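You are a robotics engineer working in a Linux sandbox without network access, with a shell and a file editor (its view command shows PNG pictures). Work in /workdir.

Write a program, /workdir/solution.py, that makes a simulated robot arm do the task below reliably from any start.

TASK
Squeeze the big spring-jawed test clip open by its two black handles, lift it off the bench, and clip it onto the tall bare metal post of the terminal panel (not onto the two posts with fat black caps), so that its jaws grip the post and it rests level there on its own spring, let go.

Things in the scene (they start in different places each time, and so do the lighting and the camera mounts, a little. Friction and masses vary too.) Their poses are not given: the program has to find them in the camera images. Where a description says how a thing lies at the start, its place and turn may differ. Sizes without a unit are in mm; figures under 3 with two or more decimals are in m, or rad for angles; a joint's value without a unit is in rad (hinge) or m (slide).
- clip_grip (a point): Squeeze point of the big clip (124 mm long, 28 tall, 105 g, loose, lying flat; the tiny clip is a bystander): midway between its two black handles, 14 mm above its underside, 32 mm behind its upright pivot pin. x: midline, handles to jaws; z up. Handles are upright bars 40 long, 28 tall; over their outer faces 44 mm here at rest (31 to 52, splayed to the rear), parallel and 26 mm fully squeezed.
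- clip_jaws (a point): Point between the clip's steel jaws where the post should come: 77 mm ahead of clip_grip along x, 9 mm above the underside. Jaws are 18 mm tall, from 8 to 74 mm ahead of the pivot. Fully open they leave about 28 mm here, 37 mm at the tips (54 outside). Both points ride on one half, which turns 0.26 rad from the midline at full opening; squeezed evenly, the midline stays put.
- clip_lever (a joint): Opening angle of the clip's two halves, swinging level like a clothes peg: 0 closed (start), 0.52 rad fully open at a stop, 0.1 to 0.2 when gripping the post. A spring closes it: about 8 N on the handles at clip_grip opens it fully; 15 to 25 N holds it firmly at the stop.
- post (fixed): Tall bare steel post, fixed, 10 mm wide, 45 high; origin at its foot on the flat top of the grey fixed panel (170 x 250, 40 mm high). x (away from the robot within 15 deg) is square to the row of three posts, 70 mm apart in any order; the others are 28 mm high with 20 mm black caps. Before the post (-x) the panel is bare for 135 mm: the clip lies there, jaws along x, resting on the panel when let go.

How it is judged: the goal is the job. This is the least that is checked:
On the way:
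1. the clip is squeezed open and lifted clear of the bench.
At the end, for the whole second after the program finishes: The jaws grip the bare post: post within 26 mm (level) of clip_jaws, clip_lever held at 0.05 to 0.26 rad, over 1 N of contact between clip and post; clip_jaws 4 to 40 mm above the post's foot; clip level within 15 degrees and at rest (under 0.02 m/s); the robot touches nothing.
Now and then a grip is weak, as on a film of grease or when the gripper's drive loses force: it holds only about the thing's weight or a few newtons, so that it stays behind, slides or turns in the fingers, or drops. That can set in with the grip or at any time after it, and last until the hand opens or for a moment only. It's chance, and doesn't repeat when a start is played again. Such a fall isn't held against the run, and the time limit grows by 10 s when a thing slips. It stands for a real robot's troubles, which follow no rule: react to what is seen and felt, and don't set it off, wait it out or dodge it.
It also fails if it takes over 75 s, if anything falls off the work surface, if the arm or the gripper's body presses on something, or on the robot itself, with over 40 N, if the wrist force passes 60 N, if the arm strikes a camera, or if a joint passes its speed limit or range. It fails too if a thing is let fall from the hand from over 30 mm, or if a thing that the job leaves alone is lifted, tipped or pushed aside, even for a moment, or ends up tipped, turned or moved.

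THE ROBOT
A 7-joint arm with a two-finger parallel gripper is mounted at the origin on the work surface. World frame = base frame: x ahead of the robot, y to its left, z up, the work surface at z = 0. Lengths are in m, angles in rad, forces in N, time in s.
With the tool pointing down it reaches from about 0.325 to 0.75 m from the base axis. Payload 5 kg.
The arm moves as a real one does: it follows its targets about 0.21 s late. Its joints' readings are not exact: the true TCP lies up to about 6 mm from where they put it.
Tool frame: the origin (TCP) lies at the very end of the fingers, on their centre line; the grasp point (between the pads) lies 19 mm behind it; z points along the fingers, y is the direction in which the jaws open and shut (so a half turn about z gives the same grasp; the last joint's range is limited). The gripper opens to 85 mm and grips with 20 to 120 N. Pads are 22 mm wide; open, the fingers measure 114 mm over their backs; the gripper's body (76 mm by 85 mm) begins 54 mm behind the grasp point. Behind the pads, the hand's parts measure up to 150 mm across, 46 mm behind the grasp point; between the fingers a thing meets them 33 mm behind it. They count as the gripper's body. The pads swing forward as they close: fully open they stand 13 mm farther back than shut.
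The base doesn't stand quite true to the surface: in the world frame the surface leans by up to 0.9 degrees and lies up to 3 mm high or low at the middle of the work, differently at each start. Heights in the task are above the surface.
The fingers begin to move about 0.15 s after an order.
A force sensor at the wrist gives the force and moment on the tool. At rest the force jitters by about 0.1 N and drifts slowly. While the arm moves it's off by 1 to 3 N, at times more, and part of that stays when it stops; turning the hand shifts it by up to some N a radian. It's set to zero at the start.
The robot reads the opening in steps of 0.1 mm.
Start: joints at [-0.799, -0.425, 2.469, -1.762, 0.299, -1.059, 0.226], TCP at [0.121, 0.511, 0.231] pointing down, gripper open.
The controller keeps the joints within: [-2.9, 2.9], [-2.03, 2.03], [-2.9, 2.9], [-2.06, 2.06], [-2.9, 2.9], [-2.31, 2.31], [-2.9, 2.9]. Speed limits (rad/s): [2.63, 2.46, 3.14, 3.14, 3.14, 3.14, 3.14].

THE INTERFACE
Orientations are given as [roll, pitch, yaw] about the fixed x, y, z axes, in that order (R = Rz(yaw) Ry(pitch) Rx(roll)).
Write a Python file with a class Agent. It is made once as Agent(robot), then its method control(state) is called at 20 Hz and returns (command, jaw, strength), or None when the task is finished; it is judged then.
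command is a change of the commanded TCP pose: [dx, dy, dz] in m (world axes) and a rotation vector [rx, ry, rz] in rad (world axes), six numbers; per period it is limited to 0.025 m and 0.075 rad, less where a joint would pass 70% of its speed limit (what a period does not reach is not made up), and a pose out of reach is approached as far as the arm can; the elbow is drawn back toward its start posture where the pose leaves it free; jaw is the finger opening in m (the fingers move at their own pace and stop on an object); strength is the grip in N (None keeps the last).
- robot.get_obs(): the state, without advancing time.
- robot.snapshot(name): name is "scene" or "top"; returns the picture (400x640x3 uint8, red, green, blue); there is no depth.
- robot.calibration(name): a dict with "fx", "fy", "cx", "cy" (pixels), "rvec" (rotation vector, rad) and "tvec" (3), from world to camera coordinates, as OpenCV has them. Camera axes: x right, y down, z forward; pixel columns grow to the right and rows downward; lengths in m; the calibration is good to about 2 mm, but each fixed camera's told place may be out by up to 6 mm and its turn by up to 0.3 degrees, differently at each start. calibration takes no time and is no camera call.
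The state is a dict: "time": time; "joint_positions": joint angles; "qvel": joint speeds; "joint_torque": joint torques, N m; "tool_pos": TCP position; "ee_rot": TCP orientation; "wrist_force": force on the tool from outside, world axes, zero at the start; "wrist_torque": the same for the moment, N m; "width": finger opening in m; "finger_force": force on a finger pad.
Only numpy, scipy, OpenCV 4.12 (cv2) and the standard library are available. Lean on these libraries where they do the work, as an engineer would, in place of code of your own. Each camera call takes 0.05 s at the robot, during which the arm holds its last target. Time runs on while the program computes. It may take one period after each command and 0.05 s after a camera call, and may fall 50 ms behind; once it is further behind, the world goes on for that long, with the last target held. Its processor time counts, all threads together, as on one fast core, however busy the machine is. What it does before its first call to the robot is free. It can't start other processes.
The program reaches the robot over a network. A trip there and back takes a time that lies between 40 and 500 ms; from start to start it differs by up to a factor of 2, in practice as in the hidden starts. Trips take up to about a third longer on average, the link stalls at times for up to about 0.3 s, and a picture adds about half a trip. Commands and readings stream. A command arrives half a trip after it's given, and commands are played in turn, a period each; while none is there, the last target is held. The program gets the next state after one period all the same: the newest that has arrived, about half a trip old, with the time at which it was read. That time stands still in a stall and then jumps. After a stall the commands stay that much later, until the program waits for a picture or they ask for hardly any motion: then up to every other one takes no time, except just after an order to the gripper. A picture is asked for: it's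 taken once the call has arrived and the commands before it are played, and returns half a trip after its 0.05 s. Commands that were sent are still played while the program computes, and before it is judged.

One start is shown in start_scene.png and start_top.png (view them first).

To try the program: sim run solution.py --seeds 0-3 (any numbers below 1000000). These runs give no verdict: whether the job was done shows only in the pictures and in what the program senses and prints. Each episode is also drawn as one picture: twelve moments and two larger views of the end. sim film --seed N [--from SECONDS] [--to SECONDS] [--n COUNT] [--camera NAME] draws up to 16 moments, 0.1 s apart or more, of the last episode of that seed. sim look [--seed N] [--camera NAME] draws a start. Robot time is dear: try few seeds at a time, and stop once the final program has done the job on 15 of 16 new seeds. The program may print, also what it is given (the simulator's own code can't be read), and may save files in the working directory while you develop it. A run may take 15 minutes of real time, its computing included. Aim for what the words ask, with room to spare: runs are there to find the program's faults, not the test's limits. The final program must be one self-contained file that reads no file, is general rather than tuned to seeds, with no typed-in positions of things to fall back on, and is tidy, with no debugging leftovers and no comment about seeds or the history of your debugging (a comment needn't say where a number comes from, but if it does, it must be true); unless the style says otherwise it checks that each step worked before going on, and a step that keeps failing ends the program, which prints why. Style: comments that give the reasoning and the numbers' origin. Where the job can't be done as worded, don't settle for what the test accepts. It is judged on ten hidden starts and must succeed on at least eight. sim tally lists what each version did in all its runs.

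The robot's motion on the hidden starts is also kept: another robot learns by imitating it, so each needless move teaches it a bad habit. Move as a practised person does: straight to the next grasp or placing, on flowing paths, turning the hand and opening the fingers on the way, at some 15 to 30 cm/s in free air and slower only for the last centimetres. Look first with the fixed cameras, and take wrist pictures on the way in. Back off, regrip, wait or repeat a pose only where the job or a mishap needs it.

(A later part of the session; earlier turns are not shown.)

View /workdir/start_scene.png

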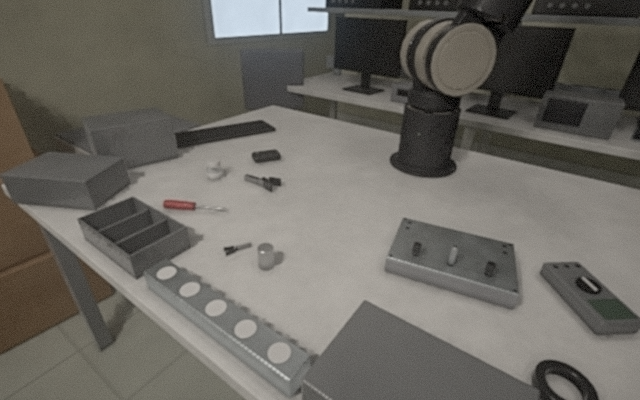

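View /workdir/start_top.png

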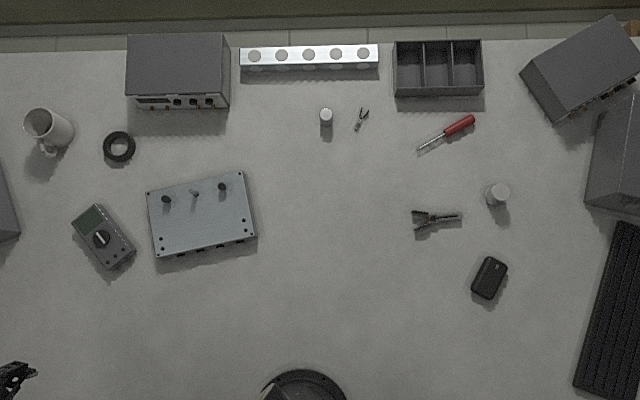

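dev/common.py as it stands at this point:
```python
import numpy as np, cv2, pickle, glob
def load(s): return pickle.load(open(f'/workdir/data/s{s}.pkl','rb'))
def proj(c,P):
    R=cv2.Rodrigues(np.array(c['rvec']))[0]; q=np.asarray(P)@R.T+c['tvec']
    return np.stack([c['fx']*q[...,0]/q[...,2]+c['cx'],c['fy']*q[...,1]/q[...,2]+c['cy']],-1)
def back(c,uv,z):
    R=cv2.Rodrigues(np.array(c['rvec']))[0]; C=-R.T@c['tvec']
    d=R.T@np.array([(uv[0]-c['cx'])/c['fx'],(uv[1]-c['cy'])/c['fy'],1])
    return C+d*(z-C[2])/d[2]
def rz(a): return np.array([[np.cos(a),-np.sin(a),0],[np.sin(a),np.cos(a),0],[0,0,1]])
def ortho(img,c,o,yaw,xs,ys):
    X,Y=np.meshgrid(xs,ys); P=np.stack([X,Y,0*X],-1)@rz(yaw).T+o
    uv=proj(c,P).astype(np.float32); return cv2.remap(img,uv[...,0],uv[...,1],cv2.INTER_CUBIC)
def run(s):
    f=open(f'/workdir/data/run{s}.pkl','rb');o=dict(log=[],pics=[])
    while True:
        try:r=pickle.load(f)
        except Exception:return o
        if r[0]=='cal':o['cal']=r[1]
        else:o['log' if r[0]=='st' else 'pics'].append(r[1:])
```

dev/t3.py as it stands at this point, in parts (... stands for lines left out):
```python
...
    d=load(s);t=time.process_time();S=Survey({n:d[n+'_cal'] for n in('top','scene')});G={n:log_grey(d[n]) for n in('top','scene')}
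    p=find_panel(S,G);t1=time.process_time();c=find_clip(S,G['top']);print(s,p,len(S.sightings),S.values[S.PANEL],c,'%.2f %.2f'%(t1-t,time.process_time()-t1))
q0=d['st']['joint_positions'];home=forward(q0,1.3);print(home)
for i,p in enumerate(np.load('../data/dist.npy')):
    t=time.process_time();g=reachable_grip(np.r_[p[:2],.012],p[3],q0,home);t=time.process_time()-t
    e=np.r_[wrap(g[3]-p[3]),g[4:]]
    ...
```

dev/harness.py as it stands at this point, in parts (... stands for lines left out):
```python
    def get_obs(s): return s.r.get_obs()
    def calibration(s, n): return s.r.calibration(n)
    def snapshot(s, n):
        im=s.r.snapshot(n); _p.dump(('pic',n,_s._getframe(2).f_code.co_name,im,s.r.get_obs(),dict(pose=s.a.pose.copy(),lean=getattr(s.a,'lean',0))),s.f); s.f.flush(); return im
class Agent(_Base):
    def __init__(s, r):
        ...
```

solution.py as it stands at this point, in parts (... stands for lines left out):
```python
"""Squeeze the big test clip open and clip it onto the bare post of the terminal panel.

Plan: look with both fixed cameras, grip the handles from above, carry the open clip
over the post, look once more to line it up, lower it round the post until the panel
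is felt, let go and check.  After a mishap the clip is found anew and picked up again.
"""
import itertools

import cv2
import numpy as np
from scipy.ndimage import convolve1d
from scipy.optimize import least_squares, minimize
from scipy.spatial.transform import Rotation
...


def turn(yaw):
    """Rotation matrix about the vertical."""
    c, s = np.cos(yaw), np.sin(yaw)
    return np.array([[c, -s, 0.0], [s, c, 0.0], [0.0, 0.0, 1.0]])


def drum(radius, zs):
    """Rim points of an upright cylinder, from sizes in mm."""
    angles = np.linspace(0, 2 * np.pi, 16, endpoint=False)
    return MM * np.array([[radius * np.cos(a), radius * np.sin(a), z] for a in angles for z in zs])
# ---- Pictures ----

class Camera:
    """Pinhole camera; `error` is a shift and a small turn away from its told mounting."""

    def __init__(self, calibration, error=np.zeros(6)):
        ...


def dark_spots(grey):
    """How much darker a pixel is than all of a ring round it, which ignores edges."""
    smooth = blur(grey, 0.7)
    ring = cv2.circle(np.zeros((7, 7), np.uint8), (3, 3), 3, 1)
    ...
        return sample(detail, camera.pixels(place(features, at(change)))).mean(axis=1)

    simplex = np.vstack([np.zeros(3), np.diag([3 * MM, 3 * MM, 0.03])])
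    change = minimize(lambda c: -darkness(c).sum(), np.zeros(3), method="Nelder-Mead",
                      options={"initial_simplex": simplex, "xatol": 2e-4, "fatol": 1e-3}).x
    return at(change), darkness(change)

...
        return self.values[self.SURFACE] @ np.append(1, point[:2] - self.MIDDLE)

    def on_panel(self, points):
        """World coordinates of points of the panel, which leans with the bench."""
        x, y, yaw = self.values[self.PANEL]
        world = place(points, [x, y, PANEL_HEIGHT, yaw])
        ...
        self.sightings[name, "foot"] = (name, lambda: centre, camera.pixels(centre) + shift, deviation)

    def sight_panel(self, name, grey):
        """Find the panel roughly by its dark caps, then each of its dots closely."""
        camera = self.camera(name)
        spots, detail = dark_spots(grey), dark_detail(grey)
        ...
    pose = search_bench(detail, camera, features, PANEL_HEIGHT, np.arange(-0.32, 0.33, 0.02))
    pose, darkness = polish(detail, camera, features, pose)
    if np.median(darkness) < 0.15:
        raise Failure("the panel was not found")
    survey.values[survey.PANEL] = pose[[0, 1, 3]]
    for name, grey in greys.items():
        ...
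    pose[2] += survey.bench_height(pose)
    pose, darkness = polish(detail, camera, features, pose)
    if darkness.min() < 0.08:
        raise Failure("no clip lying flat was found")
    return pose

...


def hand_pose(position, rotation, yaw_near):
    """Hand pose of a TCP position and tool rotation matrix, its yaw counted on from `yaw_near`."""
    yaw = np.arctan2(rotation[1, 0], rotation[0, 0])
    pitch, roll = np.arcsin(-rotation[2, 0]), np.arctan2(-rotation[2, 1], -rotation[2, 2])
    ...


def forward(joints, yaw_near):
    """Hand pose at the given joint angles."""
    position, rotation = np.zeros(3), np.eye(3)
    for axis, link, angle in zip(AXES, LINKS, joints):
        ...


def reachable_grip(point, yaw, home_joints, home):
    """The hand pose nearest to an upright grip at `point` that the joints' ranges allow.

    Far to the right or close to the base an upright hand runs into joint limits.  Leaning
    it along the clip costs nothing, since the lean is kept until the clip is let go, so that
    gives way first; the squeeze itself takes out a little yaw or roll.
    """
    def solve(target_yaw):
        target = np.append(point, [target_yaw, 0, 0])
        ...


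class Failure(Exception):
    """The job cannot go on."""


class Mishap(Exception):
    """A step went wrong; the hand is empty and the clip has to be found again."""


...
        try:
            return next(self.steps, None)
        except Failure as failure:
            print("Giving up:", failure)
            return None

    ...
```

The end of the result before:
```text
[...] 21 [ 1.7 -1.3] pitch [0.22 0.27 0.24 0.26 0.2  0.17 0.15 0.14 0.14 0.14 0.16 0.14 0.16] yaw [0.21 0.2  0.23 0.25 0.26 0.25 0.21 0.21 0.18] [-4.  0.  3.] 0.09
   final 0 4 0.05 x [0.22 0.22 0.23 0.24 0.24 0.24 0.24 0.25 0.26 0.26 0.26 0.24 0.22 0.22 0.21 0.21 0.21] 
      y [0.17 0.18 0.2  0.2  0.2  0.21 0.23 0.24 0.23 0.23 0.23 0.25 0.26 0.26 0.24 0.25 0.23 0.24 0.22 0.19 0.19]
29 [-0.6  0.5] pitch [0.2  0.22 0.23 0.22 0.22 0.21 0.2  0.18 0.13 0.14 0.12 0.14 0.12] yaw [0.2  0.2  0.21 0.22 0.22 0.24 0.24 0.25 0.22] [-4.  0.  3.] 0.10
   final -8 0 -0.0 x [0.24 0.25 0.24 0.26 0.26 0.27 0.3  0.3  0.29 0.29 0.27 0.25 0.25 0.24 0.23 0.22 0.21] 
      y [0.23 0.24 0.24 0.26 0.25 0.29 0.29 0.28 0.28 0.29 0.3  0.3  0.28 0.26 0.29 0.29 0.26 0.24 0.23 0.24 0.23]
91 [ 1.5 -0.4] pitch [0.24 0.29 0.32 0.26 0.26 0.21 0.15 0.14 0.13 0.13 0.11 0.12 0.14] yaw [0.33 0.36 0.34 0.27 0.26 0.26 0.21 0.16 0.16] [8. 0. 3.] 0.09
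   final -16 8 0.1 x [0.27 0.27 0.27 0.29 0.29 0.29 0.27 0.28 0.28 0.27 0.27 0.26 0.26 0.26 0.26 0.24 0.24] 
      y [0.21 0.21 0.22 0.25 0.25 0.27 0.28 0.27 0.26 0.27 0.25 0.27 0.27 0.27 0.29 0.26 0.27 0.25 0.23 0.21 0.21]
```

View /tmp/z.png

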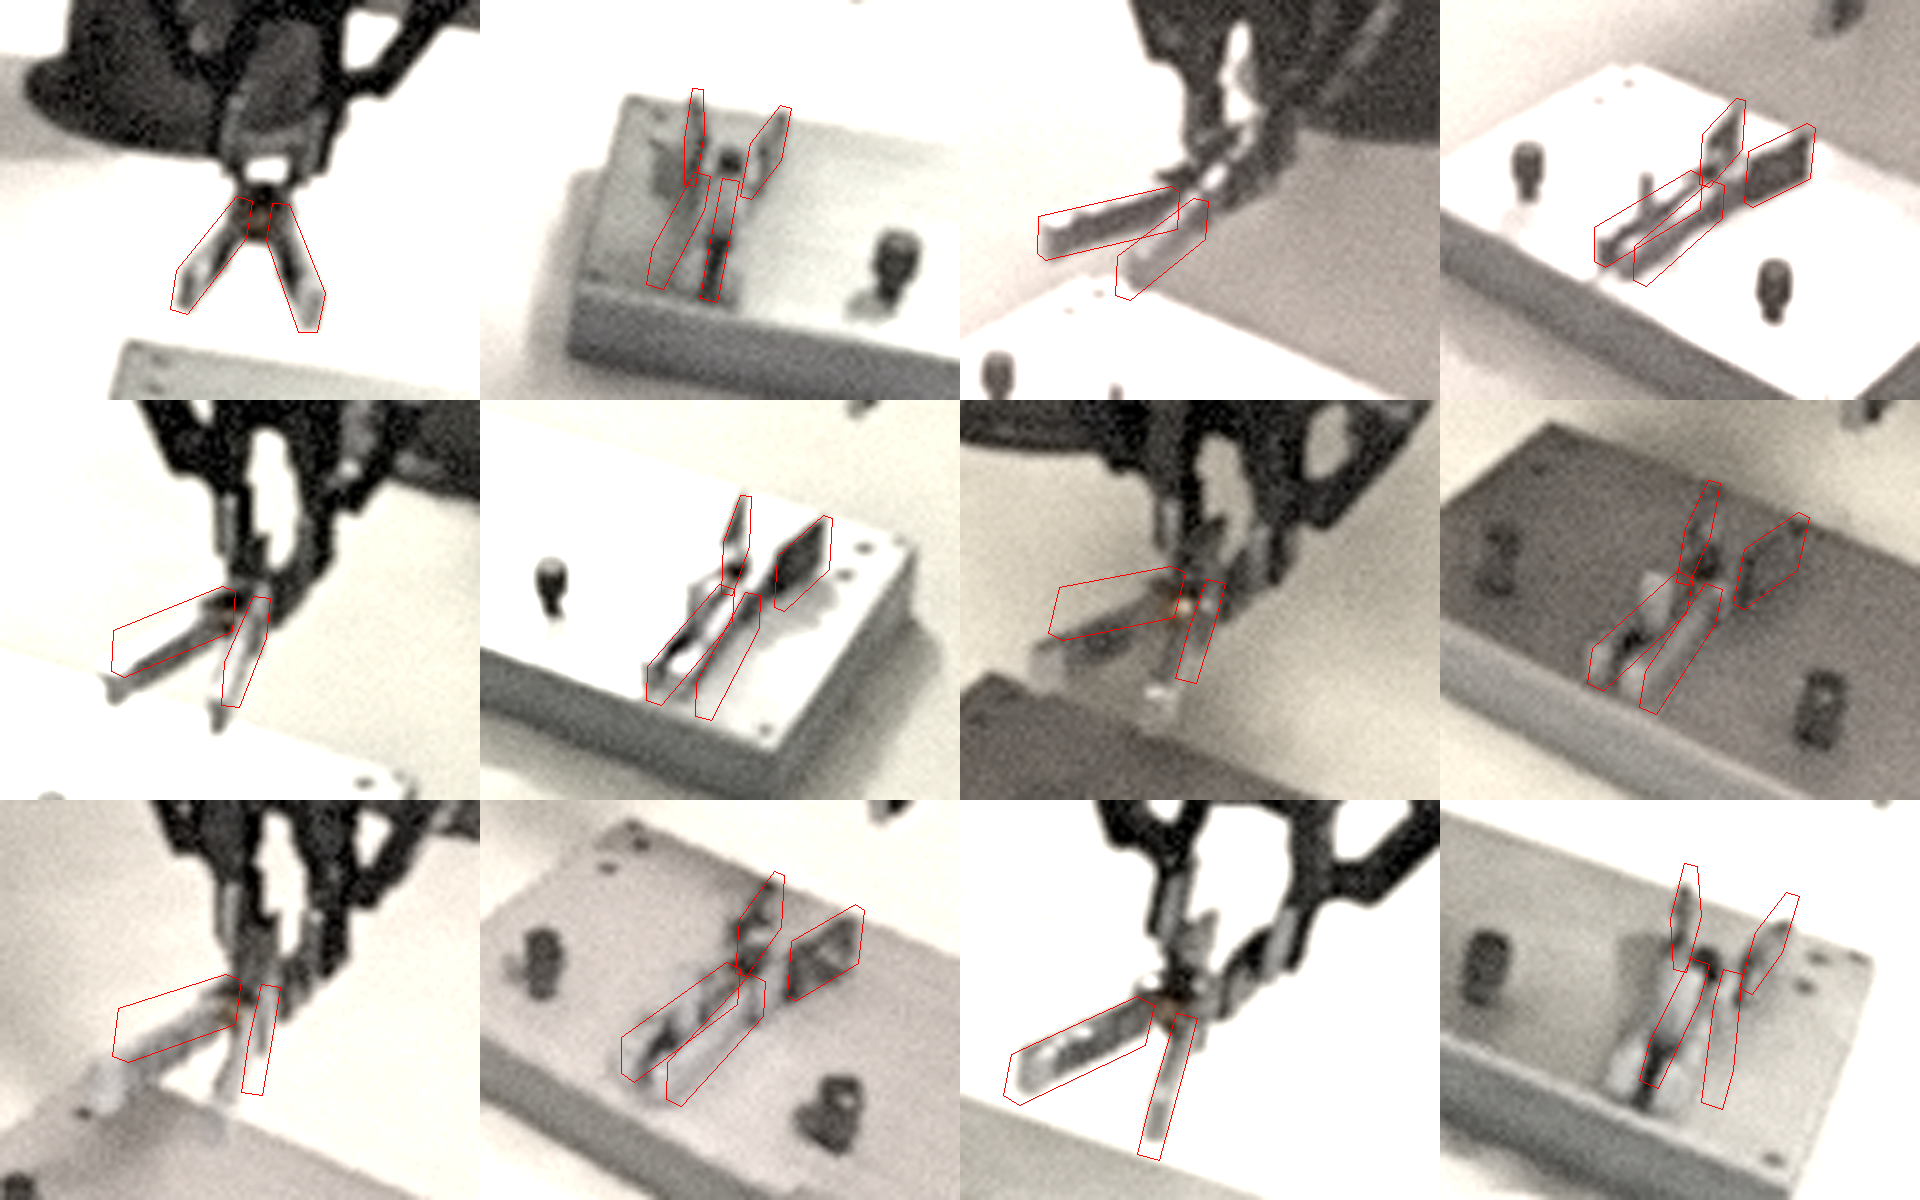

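```bash
cd /workdir; cat > solution.py <<'E'
"""Squeeze the big test clip open and clip it onto the bare post of the terminal panel.

The program looks with both fixed cameras, grips the handles from above and carries the
open clip over the post.  There one more picture lines the hand up.  The jaws are lowered
round the post until the panel is felt, the clip is let go, and the top camera checks the
result.  After a slip the clip is found again and picked up anew.

The jaws come down from above because a miss then only tips the clip in the fingers.
Pushed in from the front, a jaw tip that met the post would overload the stiff wrist
before the reading had crossed the network.
"""
import itertools

import cv2
import numpy as np
from scipy.ndimage import convolve1d
from scipy.optimize import least_squares, minimize
from scipy.spatial.transform import Rotation

cv2.setNumThreads(1)  # all threads' time counts, so more of them gain nothing

MM = 1e-3
DT = 0.05  # control period
UP = np.array([0.0, 0.0, 1.0])


class Mishap(Exception):
    """A step went wrong; the hand is empty and the clip has to be found again."""


class Failure(Exception):
    """The job cannot go on."""


# ---------------------------------------------------------------- geometry

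def turn(yaw):
    """Rotation matrix about the vertical."""
    c, s = np.cos(yaw), np.sin(yaw)
    return np.array([[c, -s, 0.0], [s, c, 0.0], [0.0, 0.0, 1.0]])


def wrap(angle):
    return (angle + np.pi) % (2 * np.pi) - np.pi


def azimuth(point):
    return np.arctan2(point[1], point[0])


def place(points, pose):
    """World coordinates of points given in the frame of a flat-lying pose [x, y, z, yaw]."""
    return np.asarray(points) @ turn(pose[3]).T + pose[:3]


def block(xs, ys, zs):
    """Corners of a box, or a grid of points, from coordinates in mm."""
    return MM * np.array(list(itertools.product(xs, ys, zs)), float)


def drum(radius, zs):
    """Rim points of an upright cylinder, from sizes in mm."""
    angles = np.linspace(0, 2 * np.pi, 16, endpoint=False)
    return MM * np.array([[radius * np.cos(a), radius * np.sin(a), z] for a in angles for z in zs])


def link(start, end, radius, half_depth):
    """Points round a finger link with rounded ends, from (y, z) ends and sizes in mm."""
    rim = drum(radius, (-half_depth, half_depth))[:, [2, 0, 1]]
    return np.vstack([rim + MM * np.array([0, *end_point]) for end_point in (start, end)])


# ---------------------------------------------------------------- the things
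# Sizes are the task's, unless said to be measured.

# Clip frame: origin on the underside below clip_grip, x towards the jaws.
PIVOT = 32 * MM
JAWS = 77 * MM
TIPS = 106 * MM
BALANCE = 45 * MM  # its weight, 1 N, puts about 0.045 N m on the wrist sensor
LEVER_OPEN = 0.52
LEVER_ON_POST = 0.15
SQUEEZED = 25.3 * MM  # the opening the robot reads on squarely held, fully squeezed handles

# Panel frame: origin at the foot of the middle post, x away from the robot.
PANEL_HEIGHT = 40 * MM
POSTS = block([0], (-70, 0, 70), [0])
CAPPED_POST = [drum(10, (11, 28)), drum(6, (0, 11))]  # the stem is judged from the pictures
CAP_FILL = block((-5, 0, 5), (-5, 0, 5), (14, 19, 24))  # points well inside a cap
# Four dark corner screws and four sockets, measured on rectified top pictures.
DOTS = np.vstack([block((27, -127), (-116.5, 116.5), [0]), block((-115, -90), (-104, 104), [0])])

# The robot's round foot, measured in the pictures, is a landmark at the world's origin.
FOOT_RADIUS = 116 * MM
FOOT_CENTRE = 2 * MM * UP
FOOT_ARC = {"top": (-70, 30), "scene": (-80, 110)}  # degrees of its rim that each camera sees

# The hand shut on the handles, from the TCP with z up the tool: pad, its carrier, the two
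# outer links and the inner link of each finger, and the body.  Checked against the pictures.
FINGER = [link((16.5, 4), (18, 40), 4, 11), link((21, 46), (38, 51), 5, 12), link((38, 51), (59, 94), 5, 11),
          link((59, 94), (31, 108), 6, 6), link((20, 45), (13, 102), 5, 19)]
HAND = [part * [1, side, 1] for part in FINGER for side in (1, -1)] + [drum(36, (100, 160))]


def both_halves(points, angle):
    """Points of one half, given from the pivot and turned about it, and their mirror image."""
    return [points @ turn(angle).T * [1, side, 1] + [PIVOT, 0, 0] for side in (1, -1)]


def handle_lines(lever):
    """The dark lines that the two handles show from above; fully squeezed they are parallel."""
    return both_halves(MM * np.linspace([-15, 10.5, 24], [-50, 10.5, 24], 8), (lever - LEVER_OPEN) / 2)


OPEN_JAWS = np.array(both_halves(block((8, 74), (2, 9), (0, 18)), LEVER_OPEN / 2))
# The steel hardly stands out from above, but the slit between the shut jaws is a third dark
# line; averaged top pictures show it from 10 to 62 mm ahead of the pivot.
SHUT_CLIP = np.array(handle_lines(0.0) + [MM * np.linspace([12, 0, 16], [60, 0, 16], 8) + [PIVOT, 0, 0]])


# ---------------------------------------------------------------- pictures

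class Camera:
    """Pinhole camera; `error` is a shift and a small turn away from its told mounting."""

    def __init__(self, calibration, error):
        told = cv2.Rodrigues(np.asarray(calibration["rvec"], float))[0]
        self.centre = -told.T @ np.asarray(calibration["tvec"], float) + error[:3]
        self.rotation = cv2.Rodrigues(error[3:])[0] @ told
        self.focal = np.array([calibration["fx"], calibration["fy"]])
        self.middle = np.array([calibration["cx"], calibration["cy"]])

    def pixels(self, points):
        local = (np.asarray(points) - self.centre) @ self.rotation.T
        return local[..., :2] / local[..., 2:] * self.focal + self.middle


def log_grey(picture):
    """Log brightness, so that differences are contrasts whatever the lighting."""
    return np.log(cv2.cvtColor(picture, cv2.COLOR_RGB2GRAY).astype(np.float32) + 5)


def blur(image, sigma):
    return cv2.GaussianBlur(image, (0, 0), sigma)


def dark_detail(grey):
    """How much darker lines and dots some two pixels wide are than their surroundings."""
    return blur(grey, 2.5) - blur(grey, 0.9)


def dark_spots(grey):
    """How much darker a pixel is than all of a ring round it, which ignores edges."""
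    smooth = blur(grey, 0.7)
    ring = cv2.circle(np.zeros((7, 7), np.uint8), (3, 3), 3, 1)
    return np.maximum(cv2.erode(smooth, ring) - smooth, 0)


def sample(image, pixels):
    """Image values at an array of pixel positions; cubic, or peaks would snap to whole pixels."""
    grid = np.asarray(pixels, np.float32)
    values = cv2.remap(image, grid.reshape(len(grid), -1, 2), None, cv2.INTER_CUBIC)
    return values.reshape(grid.shape[:-1] + image.shape[2:])


def best_shift(image, pixels, weights, reach):
    """The shift, within about `reach` pixels, at which a weighted pattern reads highest."""
    best = np.zeros(2)
    for steps in (np.arange(-reach, reach + 1), np.linspace(-0.6, 0.6, 7), (-0.1, 0, 0.1)):
        shifts = best + np.array(list(itertools.product(steps, steps)))
        scores = sample(image, pixels + shifts[:, None]) @ weights
        best = shifts[scores.argmax()]
    return best, scores.max()


def outline(camera, solids):
    """Pattern for the silhouette of convex solids: it reads the contrast of inside to outside."""
    fine = 4  # drawn finer than a pixel, so that edges can fall between pixels
    corners = [camera.pixels(solid) for solid in solids]
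    origin = np.floor(np.vstack(corners).min(axis=0)) - 6
    width, height = (np.vstack(corners).max(axis=0) - origin).astype(int) + 7
    canvas = np.zeros((height * fine, width * fine), np.uint8)
    for points in corners:
        hull = cv2.convexHull(np.rint((points - origin + 0.5) * fine - 0.5).astype(np.int32))
        cv2.fillConvexPoly(canvas, hull, 255)
    mask = cv2.resize(canvas, (width, height), interpolation=cv2.INTER_AREA).astype(np.float32)
    band = blur(mask, 0.7) - blur(mask, 1.6)
    rows, columns = np.nonzero(np.abs(band) > 5)
    weights = band[rows, columns] - band[rows, columns].mean()
    return np.c_[columns, rows] + origin, weights / np.maximum(weights, 0).sum()


def new_edge_scores(camera, grey, first, boxes):
    """How well each candidate's boxes lie on edges that the first picture did not show.

    `boxes` is indexed [candidate, box, corner, axis].  Steel can look brighter or darker than
    what is behind it, so either sign counts, but it must hold along the edge, unlike noise.
    """
    slopes = np.dstack([cv2.Sobel(image, -1, dx, 1 - dx) / 8 for image in (grey, grey - first) for dx in (1, 0)])
    # In a `block`, corners whose numbers differ by 4 span its length and by 1 its height.
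    edges = np.array([(a, a | bit) for a in range(8) for bit in (1, 4) if not a & bit])
    corners = camera.pixels(boxes)
    start, end = (corners[:, :, ends].reshape(len(boxes), -1, 2) for ends in edges.T)
    along = end - start
    length = np.linalg.norm(along, axis=-1)
    slope = sample(slopes, start[:, :, None] + along[:, :, None] * np.linspace(0.1, 0.9, 6)[:, None]).mean(axis=2)
    across = np.abs(slope[..., 0::2] * along[..., 1:] - slope[..., 1::2] * along[..., :1]).min(axis=-1)
    return np.sqrt(across * length).sum(axis=1) / length.sum(axis=1)


def search(detail, camera, features, area, height, yaws):
    """Best pose of a flat-lying pattern of dark features within `area`, its x and y ranges.

    Each feature is a set of points.  Summing the square roots of their mean darkness
    prefers a place that shows all of them to one that shows a single strong one.
    """
    step = 2.5 * MM  # about a pixel
    rim = int(np.linalg.norm(features, axis=-1).max() / step) + 1
    xs, ys = (np.arange(low - rim * step, high + rim * step, step) for low, high in area)
    x, y = np.meshgrid(xs, ys, indexing="ij")
    plan = sample(detail, camera.pixels(np.dstack([x, y, np.full_like(x, height + features[..., 2].mean())])))
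    nx, ny = len(xs) - 2 * rim, len(ys) - 2 * rim
    found = []
    for yaw in yaws:
        score = 0
        for cells in np.rint((features @ turn(yaw).T)[..., :2] / step).astype(int) + rim:
            score = score + np.sqrt(np.maximum(sum(plan[i:i + nx, j:j + ny] for i, j in cells), 0))
        i, j = np.unravel_index(score.argmax(), score.shape)
        found.append((score[i, j], xs[i + rim], ys[j + rim], height, yaw))
    return np.array(max(found)[1:])


def polish(detail, camera, features, pose):
    """Refine a pattern's x, y and yaw; also returns each feature's darkness."""
    def at(change):
        return pose + np.insert(change, 2, 0)

    def darkness(change):
        return sample(detail, camera.pixels(place(features, at(change)))).mean(axis=1)

    simplex = np.vstack([np.zeros(3), np.diag([3 * MM, 3 * MM, 0.03])])
    change = minimize(lambda c: -darkness(c).sum(), np.zeros(3), method="Nelder-Mead",
                      options={"initial_simplex": simplex, "xatol": 2e-4, "fatol": 1e-3}).x
    return at(change), darkness(change)


# ---------------------------------------------------------------- where things are

REACH = ((0.25, 0.80), (-0.55, 0.55))  # x and y ranges searched: the arm's reach in front of it


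class Survey:
    """Joint least-squares estimate of the panel's pose and of all that is told only roughly.

    The cameras' errors alone can misplace the post by more than the 9 mm of play that it has
    on each side between the jaws.  They show as soon as both cameras have to agree on the
    panel and on the robot's foot.  A sighting of the hand adds the joint readings' error.
    """

    CAMERA = {"top": slice(0, 6), "scene": slice(6, 12)}
    SURFACE, PANEL, HAND_ERROR = slice(12, 15), slice(15, 18), slice(18, 21)
    # Standard deviations, about half of the bounds that the task gives; the panel is free.
    SPREAD = np.array(2 * (3 * [3.5 * MM] + 3 * [0.003]) + [2 * MM, 0.007, 0.007] + 3 * [1.0] + 3 * [2.5 * MM])
    MIDDLE = np.mean(REACH, axis=1)  # the surface's height is counted here

    def __init__(self, calibrations, first):
        """`first` holds each camera's log-grey picture of the untouched scene."""
        self.calibrations, self.first = calibrations, first
        self.values = np.zeros(len(self.SPREAD))
        self.sightings = {}  # label: (camera name, function giving the point, pixel, deviation)
        self.find_panel()
        self.post = self.bare_post()

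    def camera(self, name):
        return Camera(self.calibrations[name], self.values[self.CAMERA[name]])

    @property
    def panel(self):
        return np.insert(self.values[self.PANEL], 2, PANEL_HEIGHT)

    @property
    def hand_error(self):
        """The true TCP less the one that the joints' readings give."""
        return self.values[self.HAND_ERROR]

    def bench_height(self, points):
        height, *lean = self.values[self.SURFACE]
        return height + (points[..., :2] - self.MIDDLE) @ lean

    def on_panel(self, points):
        """World coordinates of points of the panel, which leans with the bench."""
        world = place(points, self.panel)
        world[..., 2] += self.bench_height(world)
        return world

    def is_over_panel(self, point):
        x, y, _ = (point - self.panel[:3]) @ turn(self.panel[3])
        return -135 * MM < x < 35 * MM and abs(y) < 125 * MM

    def solve(self):
        def residuals(scaled):
            self.values = scaled * self.SPREAD
            cameras = {name: self.camera(name) for name in self.CAMERA}
            misses = np.concatenate([(cameras[name].pixels(point()) - pixel) / deviation
                                     for name, point, pixel, deviation in self.sightings.values()])
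            # Misses of more than three deviations are false sightings and count for less.
            return np.append(misses / (1 + (misses / 3) ** 2) ** 0.25, scaled)

        self.values = least_squares(residuals, self.values / self.SPREAD, x_scale="jac", ftol=1e-3).x * self.SPREAD

    def sight(self, label, name, point, shift, deviation):
        """Note that a point was seen `shift` pixels from where the present estimate puts it."""
        self.sightings[name, label] = name, point, self.camera(name).pixels(point()) + shift, deviation

    def sight_foot(self, name):
        """Find the dark foot's rim: bright a pixel outside it, dark a pixel inside."""
        angles = np.radians(np.linspace(*FOOT_ARC[name], 40))
        rim = self.camera(name).pixels(FOOT_CENTRE + FOOT_RADIUS * np.c_[np.cos(angles), np.sin(angles), 0 * angles])
        outward = np.gradient(rim, axis=0) @ [[0, 1], [-1, 0]]
        outward /= np.linalg.norm(outward, axis=1, keepdims=True)
        shift, _ = best_shift(blur(np.exp(self.first[name]), 0.7), np.vstack([rim + outward, rim - outward]),
                              np.repeat([1.0, -1.0], len(rim)), 7)
        # Seen from the side, the rim's lower edge also depends on how high the bench lies.
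        self.sight("foot", name, lambda: FOOT_CENTRE, shift, np.array([0.5, 0.5 if name == "top" else 1.0]))

    def sight_panel(self, name):
        """Find the panel roughly by its dark caps, then each of its dots closely."""
        camera, grey = self.camera(name), self.first[name]
        posts = outline(camera, [self.on_panel(post + solid) for post in POSTS for solid in CAPPED_POST])
        shift, _ = best_shift(-grey, *posts, 12)
        self.sight("posts", name, lambda: self.on_panel(POSTS[1]), shift, 1.2)
        spots, detail, pixels = dark_spots(grey), dark_detail(grey), camera.pixels(self.on_panel(DOTS))
        shift = shift + best_shift(np.sqrt(spots), pixels + shift, np.ones(len(DOTS)), 4)[0]
        for i, pixel in enumerate(pixels[:, None]):
            own = shift + best_shift(detail, pixel + shift, np.ones(1), 1)[0]
            if sample(spots, pixel + own)[0] > 0.04:  # otherwise lost in glare or in the panel's edge
                self.sight(i, name, lambda i=i: self.on_panel(DOTS[i]), own, 0.3)

    def find_panel(self):
        camera, detail, features = self.camera("top"), dark_detail(self.first["top"]), DOTS[:, None]
        # The panel faces the robot within 0.26 rad.
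        pose = search(detail, camera, features, REACH, PANEL_HEIGHT, np.arange(-0.32, 0.33, 0.02))
        pose, darkness = polish(detail, camera, features, pose)
        if np.median(darkness) < 0.15:
            raise Failure("the panel was not found")
        self.values[self.PANEL] = pose[[0, 1, 3]]
        for name in self.CAMERA:
            self.sight_foot(name)
            self.sight_panel(name)
        self.solve()

    def bare_post(self):
        """The post that is least dark where a cap would be, in both views together."""
        darkness = 0
        for name, grey in self.first.items():
            bright = np.exp(grey)
            around = cv2.medianBlur(cv2.convertScaleAbs(bright), 21)
            pixels = self.camera(name).pixels(self.on_panel(POSTS[:, None] + CAP_FILL))
            darkness = darkness + 1 - (sample(bright, pixels) / sample(around, pixels)).mean(axis=1)
        return POSTS[darkness.argmin()]

    def find_clip(self, grey):
        """Pose of the shut clip on the bench or on the panel in a top picture, or None."""
        camera, detail = self.camera("top"), dark_detail(grey)
        pose = search(detail, camera, SHUT_CLIP, REACH, 0.0, np.arange(-np.pi, np.pi, 0.08))
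        ray = pose[:3] - camera.centre
        raised = np.append(pose[:3] + ray * PANEL_HEIGHT / ray[2], pose[3])
        if self.is_over_panel(place([BALANCE, 0, 0], raised)):
            pose = raised
        pose[2] += self.bench_height(pose)
        pose, darkness = polish(detail, camera, SHUT_CLIP, pose)
        print("clip", pose.round(3), darkness.round(2))#DEV
        return pose if darkness.min() > 0.08 else None

    def sight_hand(self, grey, hand):
        """Find the dark hand in a scene picture, and with it the joint readings' error."""
        first = self.first["scene"]
        darker = first - grey
        darker -= np.median(darker)  # the exposure may have changed
        # Darkening speaks for the hand and its absence against it, except in front of things
        # that are dark themselves, such as the robot's base: these say nothing.
        telling = np.clip((first - np.percentile(first, 75) + 1.0) / 0.4, 0, 1)
        evidence = (telling * (np.clip(darker, 0, 0.8) - 0.4)).astype(np.float32)
        solids = [attitude(hand).apply(part) + hand[:3] + self.hand_error for part in HAND]
        shift, contrast = best_shift(evidence, *outline(self.camera("scene"), solids), 6)
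        print("hand", shift.round(1), round(contrast, 2))#DEV
        if contrast < 0.08:
            raise Failure("the hand was not seen over the post")
        middle = attitude(hand).apply(70 * MM * UP) + hand[:3]
        self.sight("hand", "scene", lambda: middle + self.hand_error, shift, 0.6)
        self.solve()

    def clip_hangs(self, grey, hand, yaw):
        """Whether a scene picture shows the held clip turned nose down by 40 degrees or more.

        Less does no harm: the tips then land either side of the post and the panel levels the
        clip.  Much steeper, they would jam on the panel.
        """
        pitches = np.arange(-12, 91, 6)
        slides = block((-6, -3, 0, 3, 6), [0], (-3, 0, 3))
        jaws = OPEN_JAWS + slides[:, None, None] - (GRIP_HEIGHT + PAD_MIDDLE) * UP
        turns = Rotation.from_euler("ZY", [(yaw, np.radians(pitch)) for pitch in pitches]).as_matrix()
        boxes = np.einsum("pij,sbcj->psbci", turns, jaws) + hand[:3] + self.hand_error + PAD_MIDDLE * UP
        scores = new_edge_scores(self.camera("scene"), grey, self.first["scene"], boxes.reshape(-1, *OPEN_JAWS.shape))
        print("pitch", scores.reshape(len(pitches), -1).max(1).round(2).tolist())#DEV
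        return pitches[scores.argmax() // len(slides)] >= 40

    def clip_is_on_post(self, grey):
        """Whether the handles, in a top picture, belong to a clip with the post in its jaws."""
        camera, detail = self.camera("top"), dark_detail(grey)
        handles = np.array(handle_lines(LEVER_ON_POST))
        x, y, z = self.on_panel(self.post - [JAWS, 0, 0])
        pose = search(detail, camera, handles, ((x - 0.03, x + 0.03), (y - 0.025, y + 0.025)), z,
                      self.panel[3] + np.arange(-0.32, 0.33, 0.04))
        pose, darkness = polish(detail, camera, handles, pose)
        ahead, aside, _ = (self.on_panel(self.post) - pose[:3]) @ turn(pose[3])
        print("final %.1f %.1f yaw %.3f" % ((ahead - JAWS) / MM, aside / MM, pose[3] - self.panel[3]), darkness.round(2))#DEV
        # A shut clip beside the post would be at least 14 mm aside.
        return darkness.min() > 0.08 and abs(ahead - JAWS) < 20 * MM and abs(aside) < 8 * MM


# ---------------------------------------------------------------- the arm
# A hand pose is [x, y, z, yaw, pitch, roll]: zero angles point the fingers straight down with
# the tool's x axis along the world's.  Yaw is not wrapped, since the last joint cannot wrap.

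# Joint axes and the link after each joint, fitted to logged joint angles and TCP poses.
AXES = np.array([[0, 0, 1], [0, 1, 0], [0, 0, 1], [0, -1, 0], [0, 0, 1], [0, -1, 0], [0, 0, 1]], float)
LINKS = MM * np.array([[0, 0, 362], [0, 111, 0], [0, 0, 422], [0, -96, 0], [0, 0, 340], [0, -69, 0], [0, 0, 372]])
JOINT_RANGE = np.array([2.9, 2.03, 2.9, 2.06, 2.9, 2.31, 2.9]) - 0.04  # less a little to spare

FAST, STEADY, SLOW = 0.30, 0.14, 0.06  # m/s in free air, near things, and for the last centimetres
TURN_RATE = 1.3  # rad/s; the controller allows 1.5


def attitude(pose):
    return Rotation.from_euler("ZYX", pose[3:])


def at_height(pose, z):
    return np.r_[pose[:2], z, pose[3:]]


def raised(pose, height):
    return at_height(pose, pose[2] + height)


def hand_pose(position, rotation, yaw_near):
    """Hand pose of a TCP position and tool rotation matrix, its yaw counted on from `yaw_near`."""
    yaw = np.arctan2(rotation[1, 0], rotation[0, 0])
    pitch, roll = np.arcsin(-rotation[2, 0]), np.arctan2(-rotation[2, 1], -rotation[2, 2])
    return np.append(position, [yaw_near + wrap(yaw - yaw_near), pitch, roll])


def forward(joints, yaw_near):
    """Hand pose at the given joint angles."""
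    position, rotation = np.zeros(3), np.eye(3)
    for axis, offset, angle in zip(AXES, LINKS, joints):
        rotation = rotation @ cv2.Rodrigues(axis * angle)[0]
        position = position + rotation @ offset
    return hand_pose(position, rotation * [-1, -1, 1], yaw_near)


def reachable_grip(point, yaw, start_joints):
    """The hand pose nearest to an upright grip at `point` that the joints' ranges allow.

    Far to the right or close to the base, an upright hand runs into joint limits.  Leaning it
    along the clip does no harm, since the lean is kept until the clip is let go, so that gives
    way first.  Yaw and roll would skew the clip between the pads and give way last.
    """
    give = [1 * MM] * 3 + [0.025, 0.1, 0.015]
    start = forward(start_joints, 0.0)

    def solve(target_yaw):
        target = np.append(point, [target_yaw, 0, 0])
        swing = azimuth(point) - azimuth(start)
        guess = start_joints + [swing, 0, 0, 0, 0, 0, swing - (target_yaw - start[3])]

        def residuals(joints):  # the last one keeps the elbow, swung by joint 3, near its start
            return np.append((forward(joints, target_yaw) - target) / give, (joints[2] - start_joints[2]) / 0.8)

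        fit = least_squares(residuals, np.clip(guess, -JOINT_RANGE, JOINT_RANGE),
                            bounds=(-JOINT_RANGE, JOINT_RANGE), method="dogbox", ftol=1e-3, max_nfev=80)
        return fit.cost, np.append(point, forward(fit.x, target_yaw)[3:])

    # A clip that points roughly at the robot may be reached by turning the hand either way.
    offsets = wrap(yaw - azimuth(point)) + np.array([-2 * np.pi, 0, 2 * np.pi])
    return min((solve(azimuth(point) + offset) for offset in offsets if abs(offset) < 3.9), key=lambda s: s[0])[1]


def arc(start, end):
    """Fast legs round the base; a straight line would fold the elbow to its limit."""
    count = 13
    radii = np.linspace(np.hypot(*start[:2]), np.hypot(*end[:2]), count)
    angles = np.linspace(azimuth(start), azimuth(end), count)
    poses = np.linspace(start, end, count)
    poses[:, 0], poses[:, 1] = radii * np.cos(angles), radii * np.sin(angles)
    return [(pose, FAST) for pose in poses[1:]]


def trajectory(start, legs):
    """One pose per period along legs of (pose, speed), with corners and speed changes rounded."""
    poses = np.array([start] + [pose for pose, _ in legs])
    steps = np.diff(poses, axis=0)
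    durations = np.maximum(np.linalg.norm(steps[:, :3], axis=1) / [speed for _, speed in legs],
                           np.linalg.norm(steps[:, 3:], axis=1) / TURN_RATE)
    times = np.append(0, np.cumsum(durations + 1e-6))
    clock = np.arange(-3 * DT, times[-1] + 5 * DT, DT)
    path = np.column_stack([np.interp(clock, times, column) for column in poses.T])
    window = np.hanning(11)  # spreads each change of speed over half a second
    return convolve1d(path, window / window.sum(), axis=0, mode="nearest")


# ---------------------------------------------------------------- the job

# The fingertips stay this far above the clip's underside, which covers the errors in height
# and the overshoot when setting down, and leaves the pads 16 mm of the 28 mm handles.
GRIP_HEIGHT = 12 * MM
PAD_MIDDLE = 8 * MM  # from the fingertips to the middle of that contact
WIDE = 76 * MM  # leaves 12 mm on each side of the handles, and keeps the hand slim
STRENGTH = 20.0  # holds the clip at its stop, yet lets it slide before the wrist is overloaded
# Carried this high above its seat, even a clip that hangs nose down clears the panel.
CARRY_HEIGHT = 106 * MM
# The delay from a command to the reading that shows its result, with a slow link and a stall.
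LONGEST_DELAY = 1.4
ATTEMPTS = 4


class Agent:
    def __init__(self, robot):
        self.robot = robot
        self.state = None
        self.survey = None
        self.pose = None  # the commanded hand pose
        self.jaw = WIDE
        self.hold = np.zeros(3)  # yaw, pitch and roll of the hand against the clip that it holds
        self.steps = self.run()

    def control(self, state):
        self.state = state
        try:
            return next(self.steps, None)
        except Failure as failure:
            print("Giving up:", failure)
            return None

    # The steps are generators that yield one command per period.

    def run(self):
        self.pose = self.measured(self.state["ee_rot"][2])
        start_joints = np.array(self.state["joint_positions"])
        first = {name: self.look(name) for name in Survey.CAMERA}
        self.survey = Survey({name: self.robot.calibration(name) for name in Survey.CAMERA}, first)
        top = first["top"]
        for _ in range(ATTEMPTS):
            clip = self.survey.find_clip(top)
            if clip is None:
                raise Failure("no clip lying flat was found")
            try:
                yield from self.pick(clip, start_joints)
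                yield from self.carry()
                yield from self.line_up()
                yield from self.clip_on()
                yield from self.withdraw(0.17)
                if self.survey.clip_is_on_post(self.look("top")):
                    print("The clip is on the post.")
                    return
                raise Mishap("the clip is not on the post")
            except Mishap as mishap:
                print(f"At {self.state['time']:.1f} s {mishap}.")
            yield from self.withdraw(0.25)
            top = self.look("top")
            if self.survey.clip_is_on_post(top):
                print("The clip is on the post after all.")
                return
        raise Failure(f"the clip was not on the post after {ATTEMPTS} attempts")

    def pick(self, clip, start_joints):
        """Come down over the handles and squeeze them."""
        grip = reachable_grip(clip[:3] + GRIP_HEIGHT * UP, clip[3], start_joints)
        hover = raised(grip, 30 * MM)  # fingertips still above the handles
        self.jaw = WIDE
        for pose in trajectory(self.pose, arc(self.pose, raised(grip, 0.125)) + [(hover, STEADY), (grip, SLOW)]):
            # Motion can be lost at a joint's limit, so go lower only if the hand is in line.
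            if pose[2] < hover[2] <= self.pose[2] and not self.is_at(at_height(grip, self.state["tool_pos"][2]), 6 * MM):
                print("gate")#DEV
                yield from self.arrive(self.pose, 4 * MM)
            yield self.command(pose)
        yield from self.arrive(grip, 8 * MM)
        # The pads swing forward as they close; rising with them spares the bench the push.
        self.jaw = 0.0
        yield from self.move([(raised(grip, 3 * MM), 0.012)])
        yield from self.wait(LONGEST_DELAY, lambda: self.state["width"] < SQUEEZED + 6 * MM)
        yield from self.wait(2 * DT)
        excess = self.state["width"] - SQUEEZED
        if not -4 * MM < excess < 6 * MM:
            raise Mishap(f"the fingers stopped at {self.state['width'] / MM:.0f} mm, not on the squeezed handles")
        # A hand that was askew may lock the clip askew.  The opening tells how much of the skew
        # is left, as the contact is 22 mm long and 16 mm high.
        yaw, pitch, roll = wrap(grip[3] - clip[3]), grip[4], grip[5]
        left = np.clip(excess / (22 * MM * abs(yaw) + 16 * MM * abs(roll) + 0.1 * MM), 0, 1)
        self.hold = np.array([left * yaw, pitch, left * roll])
        print("hold", np.round([yaw, pitch, roll, excess / MM, left], 3))#DEV

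    def carry(self):
        """Lift the clip clear of its neighbours, then swing and turn it over the post."""
        above = raised(self.seat(), CARRY_HEIGHT)
        lifted = at_height(self.pose, max(self.pose[2] + 0.09, above[2] - 0.04))
        yield from self.move([(lifted, 0.2)] + arc(lifted, above)[:-1] + [(above, STEADY)], holding=True)

    def line_up(self):
        """See where the hand truly is, and whether the clip is still open and level in it."""
        above = self.pose
        yield from self.wait(0.3)  # the arm is 0.21 s behind its commands
        grey = self.look("scene")
        if not self.is_at(above, 3 * MM):
            print("late")#DEV
            yield from self.arrive(above, 3 * MM)
            grey = self.look("scene")
        self.check_hold()
        hand = self.measured(above[3])
        if self.state["width"] < SQUEEZED + 6 * MM:
            self.survey.sight_hand(grey, hand)
            if not self.survey.clip_hangs(grey, hand, hand[3] - self.hold[0]):
                print("shift", (((self.seat() - above)[:3] + CARRY_HEIGHT * UP) @ turn(above[3]) / MM).round(1))#DEV
                return
        yield from self.lay_down()
        raise Mishap("the clip had slipped in the fingers and was laid down")

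    def clip_on(self):
        """Lower the jaws round the post, in line well before its top, and let go on the panel."""
        seat = self.seat()
        yield from self.move([(raised(seat, 70 * MM), STEADY), (raised(seat, 25 * MM), STEADY),
                              (raised(seat, 5 * MM), SLOW)], holding=True)
        self.ease()
        yield from self.set_down(seat)

    def lay_down(self):
        """Lay a clip that hangs from the fingers flat on the bare strip before the posts.

        Its nose is dragged onto the panel on a shallow ramp.  The hand then goes down round
        the nose, a little wide, so that the nose always trails and cannot jam.
        """
        def along_strip(y, height):
            return self.over_panel([-70 * MM, y, height], -np.pi / 2)

        yield from self.move([(along_strip(-80 * MM, TIPS + 12 * MM), FAST)], holding=True)
        self.ease()
        angles = np.radians([68, 55, 40, 25, 14])  # of the line from the pads to the nose
        poses = [along_strip(1.2 * TIPS * (np.cos(angle) - np.cos(angles[0])) - 5 * MM,
                             TIPS * np.sin(angle) - PAD_MIDDLE) for angle in angles]
        yield from self.move([(pose, 0.1) for pose in poses])
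        yield from self.set_down(along_strip(72 * MM, GRIP_HEIGHT))

    def ease(self):
        """Open until only the clip's spring presses on the pads.

        The arm is too stiff to meet the panel with a firm grip (some 50 N were measured);
        held like this, the clip slides in the fingers at about 10 N.
        """
        self.jaw = min(self.state["width"] + 2.5 * MM, SQUEEZED + 6 * MM)

    def set_down(self, seat):
        """Creep down until the panel carries the clip, and open the fingers."""
        free = self.free_force()
        lowest, deadline = seat[2] - 12 * MM, self.state["time"] + 5
        while self.state["wrist_force"][2] < free + 4 and self.pose[2] > lowest and self.state["time"] < deadline:
            # Staying within 4 mm of the last height read bounds the overshoot at any delay.
            floor = min(self.pose[2], self.state["tool_pos"][2] - 4 * MM)
            yield self.command(at_height(self.pose, max(self.pose[2] - 0.8 * MM, floor)))
        print("touch %.1f" % ((self.state["tool_pos"][2] - seat[2]) / MM), self.state["wrist_force"].round(1), round(free, 1))#DEV
        self.jaw = 66 * MM  # the handles spring out to 52 mm at most
        yield from self.wait(0.4)  # the fingers start 0.15 s late and need about 0.2 s

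    def free_force(self):
        return self.state["wrist_force"][2] if abs(self.state["wrist_force"][2]) < 3 else 0.0

    def withdraw(self, distance):
        """Rise, and swing to the left until the arm no longer hides the clip from above."""
        self.jaw = max(self.jaw, 66 * MM)
        lifted = at_height(self.pose, max(self.pose[2], PANEL_HEIGHT + 65 * MM))
        radius = np.clip(np.hypot(*self.pose[:2]), 0.5, 0.62)
        angle = min(max(azimuth(self.pose), 0) + distance / radius, 1.3)
        aside = np.array([radius * np.cos(angle), radius * np.sin(angle), 0.16, *self.pose[3:]])
        yield from self.move([(lifted, STEADY)] + arc(lifted, aside))

    def over_panel(self, point, yaw):
        """Hand pose, by the joints' readings, that holds the clip level at a point of the panel."""
        position = self.survey.on_panel(point) - self.survey.hand_error
        return np.append(position, self.hold + [self.survey.panel[3] + yaw, 0, 0])

    def seat(self):
        """Hand pose at which the clip lies on the panel with the post between its jaws."""
        return self.over_panel(self.survey.post + [-JAWS, 0, GRIP_HEIGHT], 0.0)

    def check_hold(self):
        if self.state["width"] < SQUEEZED - 8 * MM:
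            raise Mishap("the clip dropped out of the fingers")

    # Moving and looking

    def look(self, name):
        grey = log_grey(self.robot.snapshot(name))
        self.state = self.robot.get_obs()
        return grey

    def measured(self, yaw_near):
        rotation = Rotation.from_euler("xyz", self.state["ee_rot"]).as_matrix()
        return hand_pose(self.state["tool_pos"], rotation, yaw_near)

    def is_at(self, pose, distance):
        miss = self.measured(pose[3]) - pose
        return np.linalg.norm(miss[:3]) < distance and np.abs(miss[3:]).max() < 0.03

    def command(self, pose):
        change = np.append(pose[:3] - self.pose[:3], (attitude(pose) * attitude(self.pose).inv()).as_rotvec())
        self.pose = pose
        return change, self.jaw, STRENGTH

    def move(self, legs, holding=False):
        for pose in trajectory(self.pose, legs):
            if holding:
                self.check_hold()
            yield self.command(pose)

    def wait(self, seconds, until=lambda: False):
        """Hold still for at most that long; returns whether the condition came true."""
        for _ in range(round(seconds / DT)):
            if until():
                return True
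            yield self.command(self.pose)
        return until()

    def arrive(self, pose, distance):
        """Wait for the hand to reach a commanded pose, making up any motion that was lost."""
        for _ in range(3):
            if (yield from self.wait(LONGEST_DELAY, lambda: self.is_at(pose, distance))):
                return
            self.pose = self.measured(self.pose[3])
            print("lost", ((self.pose - pose) * 1e3).round(0), self.state["joint_positions"].round(2))#DEV
            yield from self.move([(pose, SLOW)])
        raise Failure("the arm cannot reach the pose that it needs")
E
cat > dev/t3.py <<'E'
import sys;sys.path.insert(0,'..')
from solution import *
from common import load
import time
np.set_printoptions(precision=3,suppress=True,linewidth=200)
for s in range(12):
    d=load(s);t=time.process_time();G={n:log_grey(d[n]) for n in('top','scene')};S=Survey({n:d[n+'_cal'] for n in('top','scene')},G)
    t1=time.process_time();c=S.find_clip(G['top']);print(s,S.post,len(S.sightings),S.panel,'%.2f %.2f'%(t1-t,time.process_time()-t1),S.clip_is_on_post(G['top']))
q0=d['st']['joint_positions']
for i,p in enumerate(np.load('../data/dist.npy')):
    t=time.process_time();g=reachable_grip(np.r_[p[:2],.012],p[3],q0);t=time.process_time()-t
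    e=np.r_[wrap(g[3]-p[3]),g[4:]]
    if abs(e).max()>.02 or t>.1:print(i+20,p[:2],'rel %.2f'%(g[3]-azimuth(g)),e,'%.2f'%t)
E
cd dev; python3 t3.py; sed -i "s/dict(pose=s.a.pose.copy(),lean=getattr(s.a,'lean',0))/dict(pose=s.a.pose.copy(),hold=s.a.hold)/" harness.py
```

```text
clip [ 0.411 -0.284 -0.    -0.398] [0.48 0.36 0.58]
final -13.0 25.1 yaw -0.052 [0.01 0.01]
0 [0. 0. 0.] 18 [ 0.702  0.008  0.04  -0.245] 0.52 0.10 False
clip [ 0.439 -0.156 -0.001 -1.647] [0.47 0.45 0.47]
final 19.1 40.1 yaw -0.193 [0.   0.26]
1 [ 0.   -0.07  0.  ] 18 [0.524 0.253 0.04  0.225] 0.54 0.11 False
clip [ 0.625 -0.258 -0.001 -2.706] [0.46 0.41 0.3 ]
final 20.1 40.9 yaw -0.197 [0.01 0.32]
2 [ 0.   -0.07  0.  ] 18 [ 0.634  0.144  0.04  -0.204] 0.53 0.12 False
clip [ 0.587 -0.321  0.    -1.465] [0.38 0.42 0.45]
final 24.9 -28.0 yaw 0.169 [0.49 0.  ]
3 [0.   0.07 0.  ] 18 [0.663 0.147 0.04  0.04 ] 0.52 0.12 False
clip [ 0.631 -0.231 -0.     2.016] [0.3  0.4  0.52]
final 28.2 14.4 yaw -0.028 [0.   0.01]
4 [0. 0. 0.] 16 [ 0.593  0.07   0.04  -0.213] 0.47 0.14 False
clip [ 0.503 -0.202 -0.001  1.086] [0.44 0.46 0.38]
final 24.1 -28.7 yaw 0.193 [0.38 0.  ]
5 [0.   0.07 0.  ] 19 [ 0.576  0.192  0.04  -0.107] 0.49 0.12 False
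clip [ 0.648 -0.152  0.     3.086] [0.31 0.37 0.36]
final 22.1 -31.2 yaw 0.185 [ 0.21 -0.  ]
6 [0.   0.07 0.  ] 16 [ 0.544  0.033  0.04  -0.06 ] 0.15 0.10 False
clip [ 0.499 -0.352 -0.003 -0.109] [0.35 0.45 0.52]
final -37.4 -13.6 yaw 0.346 [0.   0.05]
7 [0. 0. 0.] 18 [ 0.586  0.059  0.04  -0.135] 0.47 0.14 False
clip [ 0.551 -0.186 -0.    -1.081] [0.29 0.47 0.43]
final 8.9 -43.3 yaw 0.240 [0. 0.]
8 [0. 0. 0.] 18 [0.648 0.066 0.04  0.14 ] 0.43 0.16 False
clip [ 0.49  -0.2   -0.002  1.761] [0.51 0.48 0.45]
final 23.4 -35.2 yaw 0.204 [0.31 0.  ]
9 [0.   0.07 0.  ] 19 [0.717 0.028 0.04  0.139] 0.37 0.19 False
clip [ 0.577 -0.266 -0.002 -1.557] [0.32 0.41 0.25]
final 21.6 37.2 yaw -0.172 [0.   0.23]
10 [ 0.   -0.07  0.  ] 19 [ 0.61   0.076  0.04  -0.176] 0.51 0.11 False
clip [ 0.397 -0.208 -0.001  1.016] [0.66 0.49 0.6 ]
final 21.5 39.7 yaw -0.202 [-0.    0.29]
11 [ 0.   -0.07  0.  ] 16 [ 0.558  0.054  0.04  -0.237] 0.33 0.19 False
20 [ 0.36  -0.233] rel -1.04 [ 0.001  0.131 -0.004] 0.02
21 [ 0.593 -0.414] rel 2.03 [ 0.003  0.271 -0.004] 0.02
23 [ 0.431 -0.142] rel -0.13 [0.    0.023 0.   ] 0.01
29 [ 0.637 -0.08 ] rel 3.19 [-0.037  0.236  0.027] 0.12
31 [ 0.391 -0.376] rel 2.33 [0.025 0.104 0.006] 0.07
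35 [ 0.513 -0.431] rel -3.27 [-0.006  0.304  0.011] 0.12
42 [ 0.369 -0.264] rel 1.40 [-0.     0.024  0.004] 0.03
43 [ 0.356 -0.264] rel 1.30 [-0.001  0.074  0.005] 0.03
44 [ 0.548 -0.367] rel 2.69 [0.037 0.14  0.034] 0.13
52 [ 0.436 -0.362] rel -3.66 [ 0.038  0.19  -0.015] 0.15
53 [ 0.435 -0.124] rel 1.18 [-0.     0.035  0.002] 0.03
63 [ 0.561 -0.343] rel -0.61 [ 0.    -0.043 -0.   ] 0.01
70 [ 0.349 -0.371] rel 1.25 [ 0.003  0.127 -0.005] 0.02
73 [ 0.38  -0.234] rel -0.43 [ 0.     0.043 -0.   ] 0.02
75 [ 0.659 -0.128] rel -3.11 [ 0.     0.005 -0.   ] 0.11
76 [ 0.578 -0.39 ] rel 1.68 [ 0.006  0.241 -0.008] 0.03
81 [ 0.404 -0.207] rel 1.90 [ 0.    -0.03   0.001] 0.02
84 [ 0.465 -0.36 ] rel 1.00 [ 0.001  0.073 -0.006] 0.02
85 [ 0.629 -0.173] rel -3.37 [ 0.003  0.043 -0.001] 0.09
89 [ 0.525 -0.364] rel 2.55 [0.024 0.088 0.017] 0.10
91 [ 0.523 -0.405] rel 1.14 [ 0.088  0.277 -0.106] 0.03
94 [ 0.429 -0.415] rel 2.46 [0.023 0.185 0.047] 0.15
95 [ 0.573 -0.39 ] rel 1.79 [ 0.005  0.208 -0.005] 0.03
```

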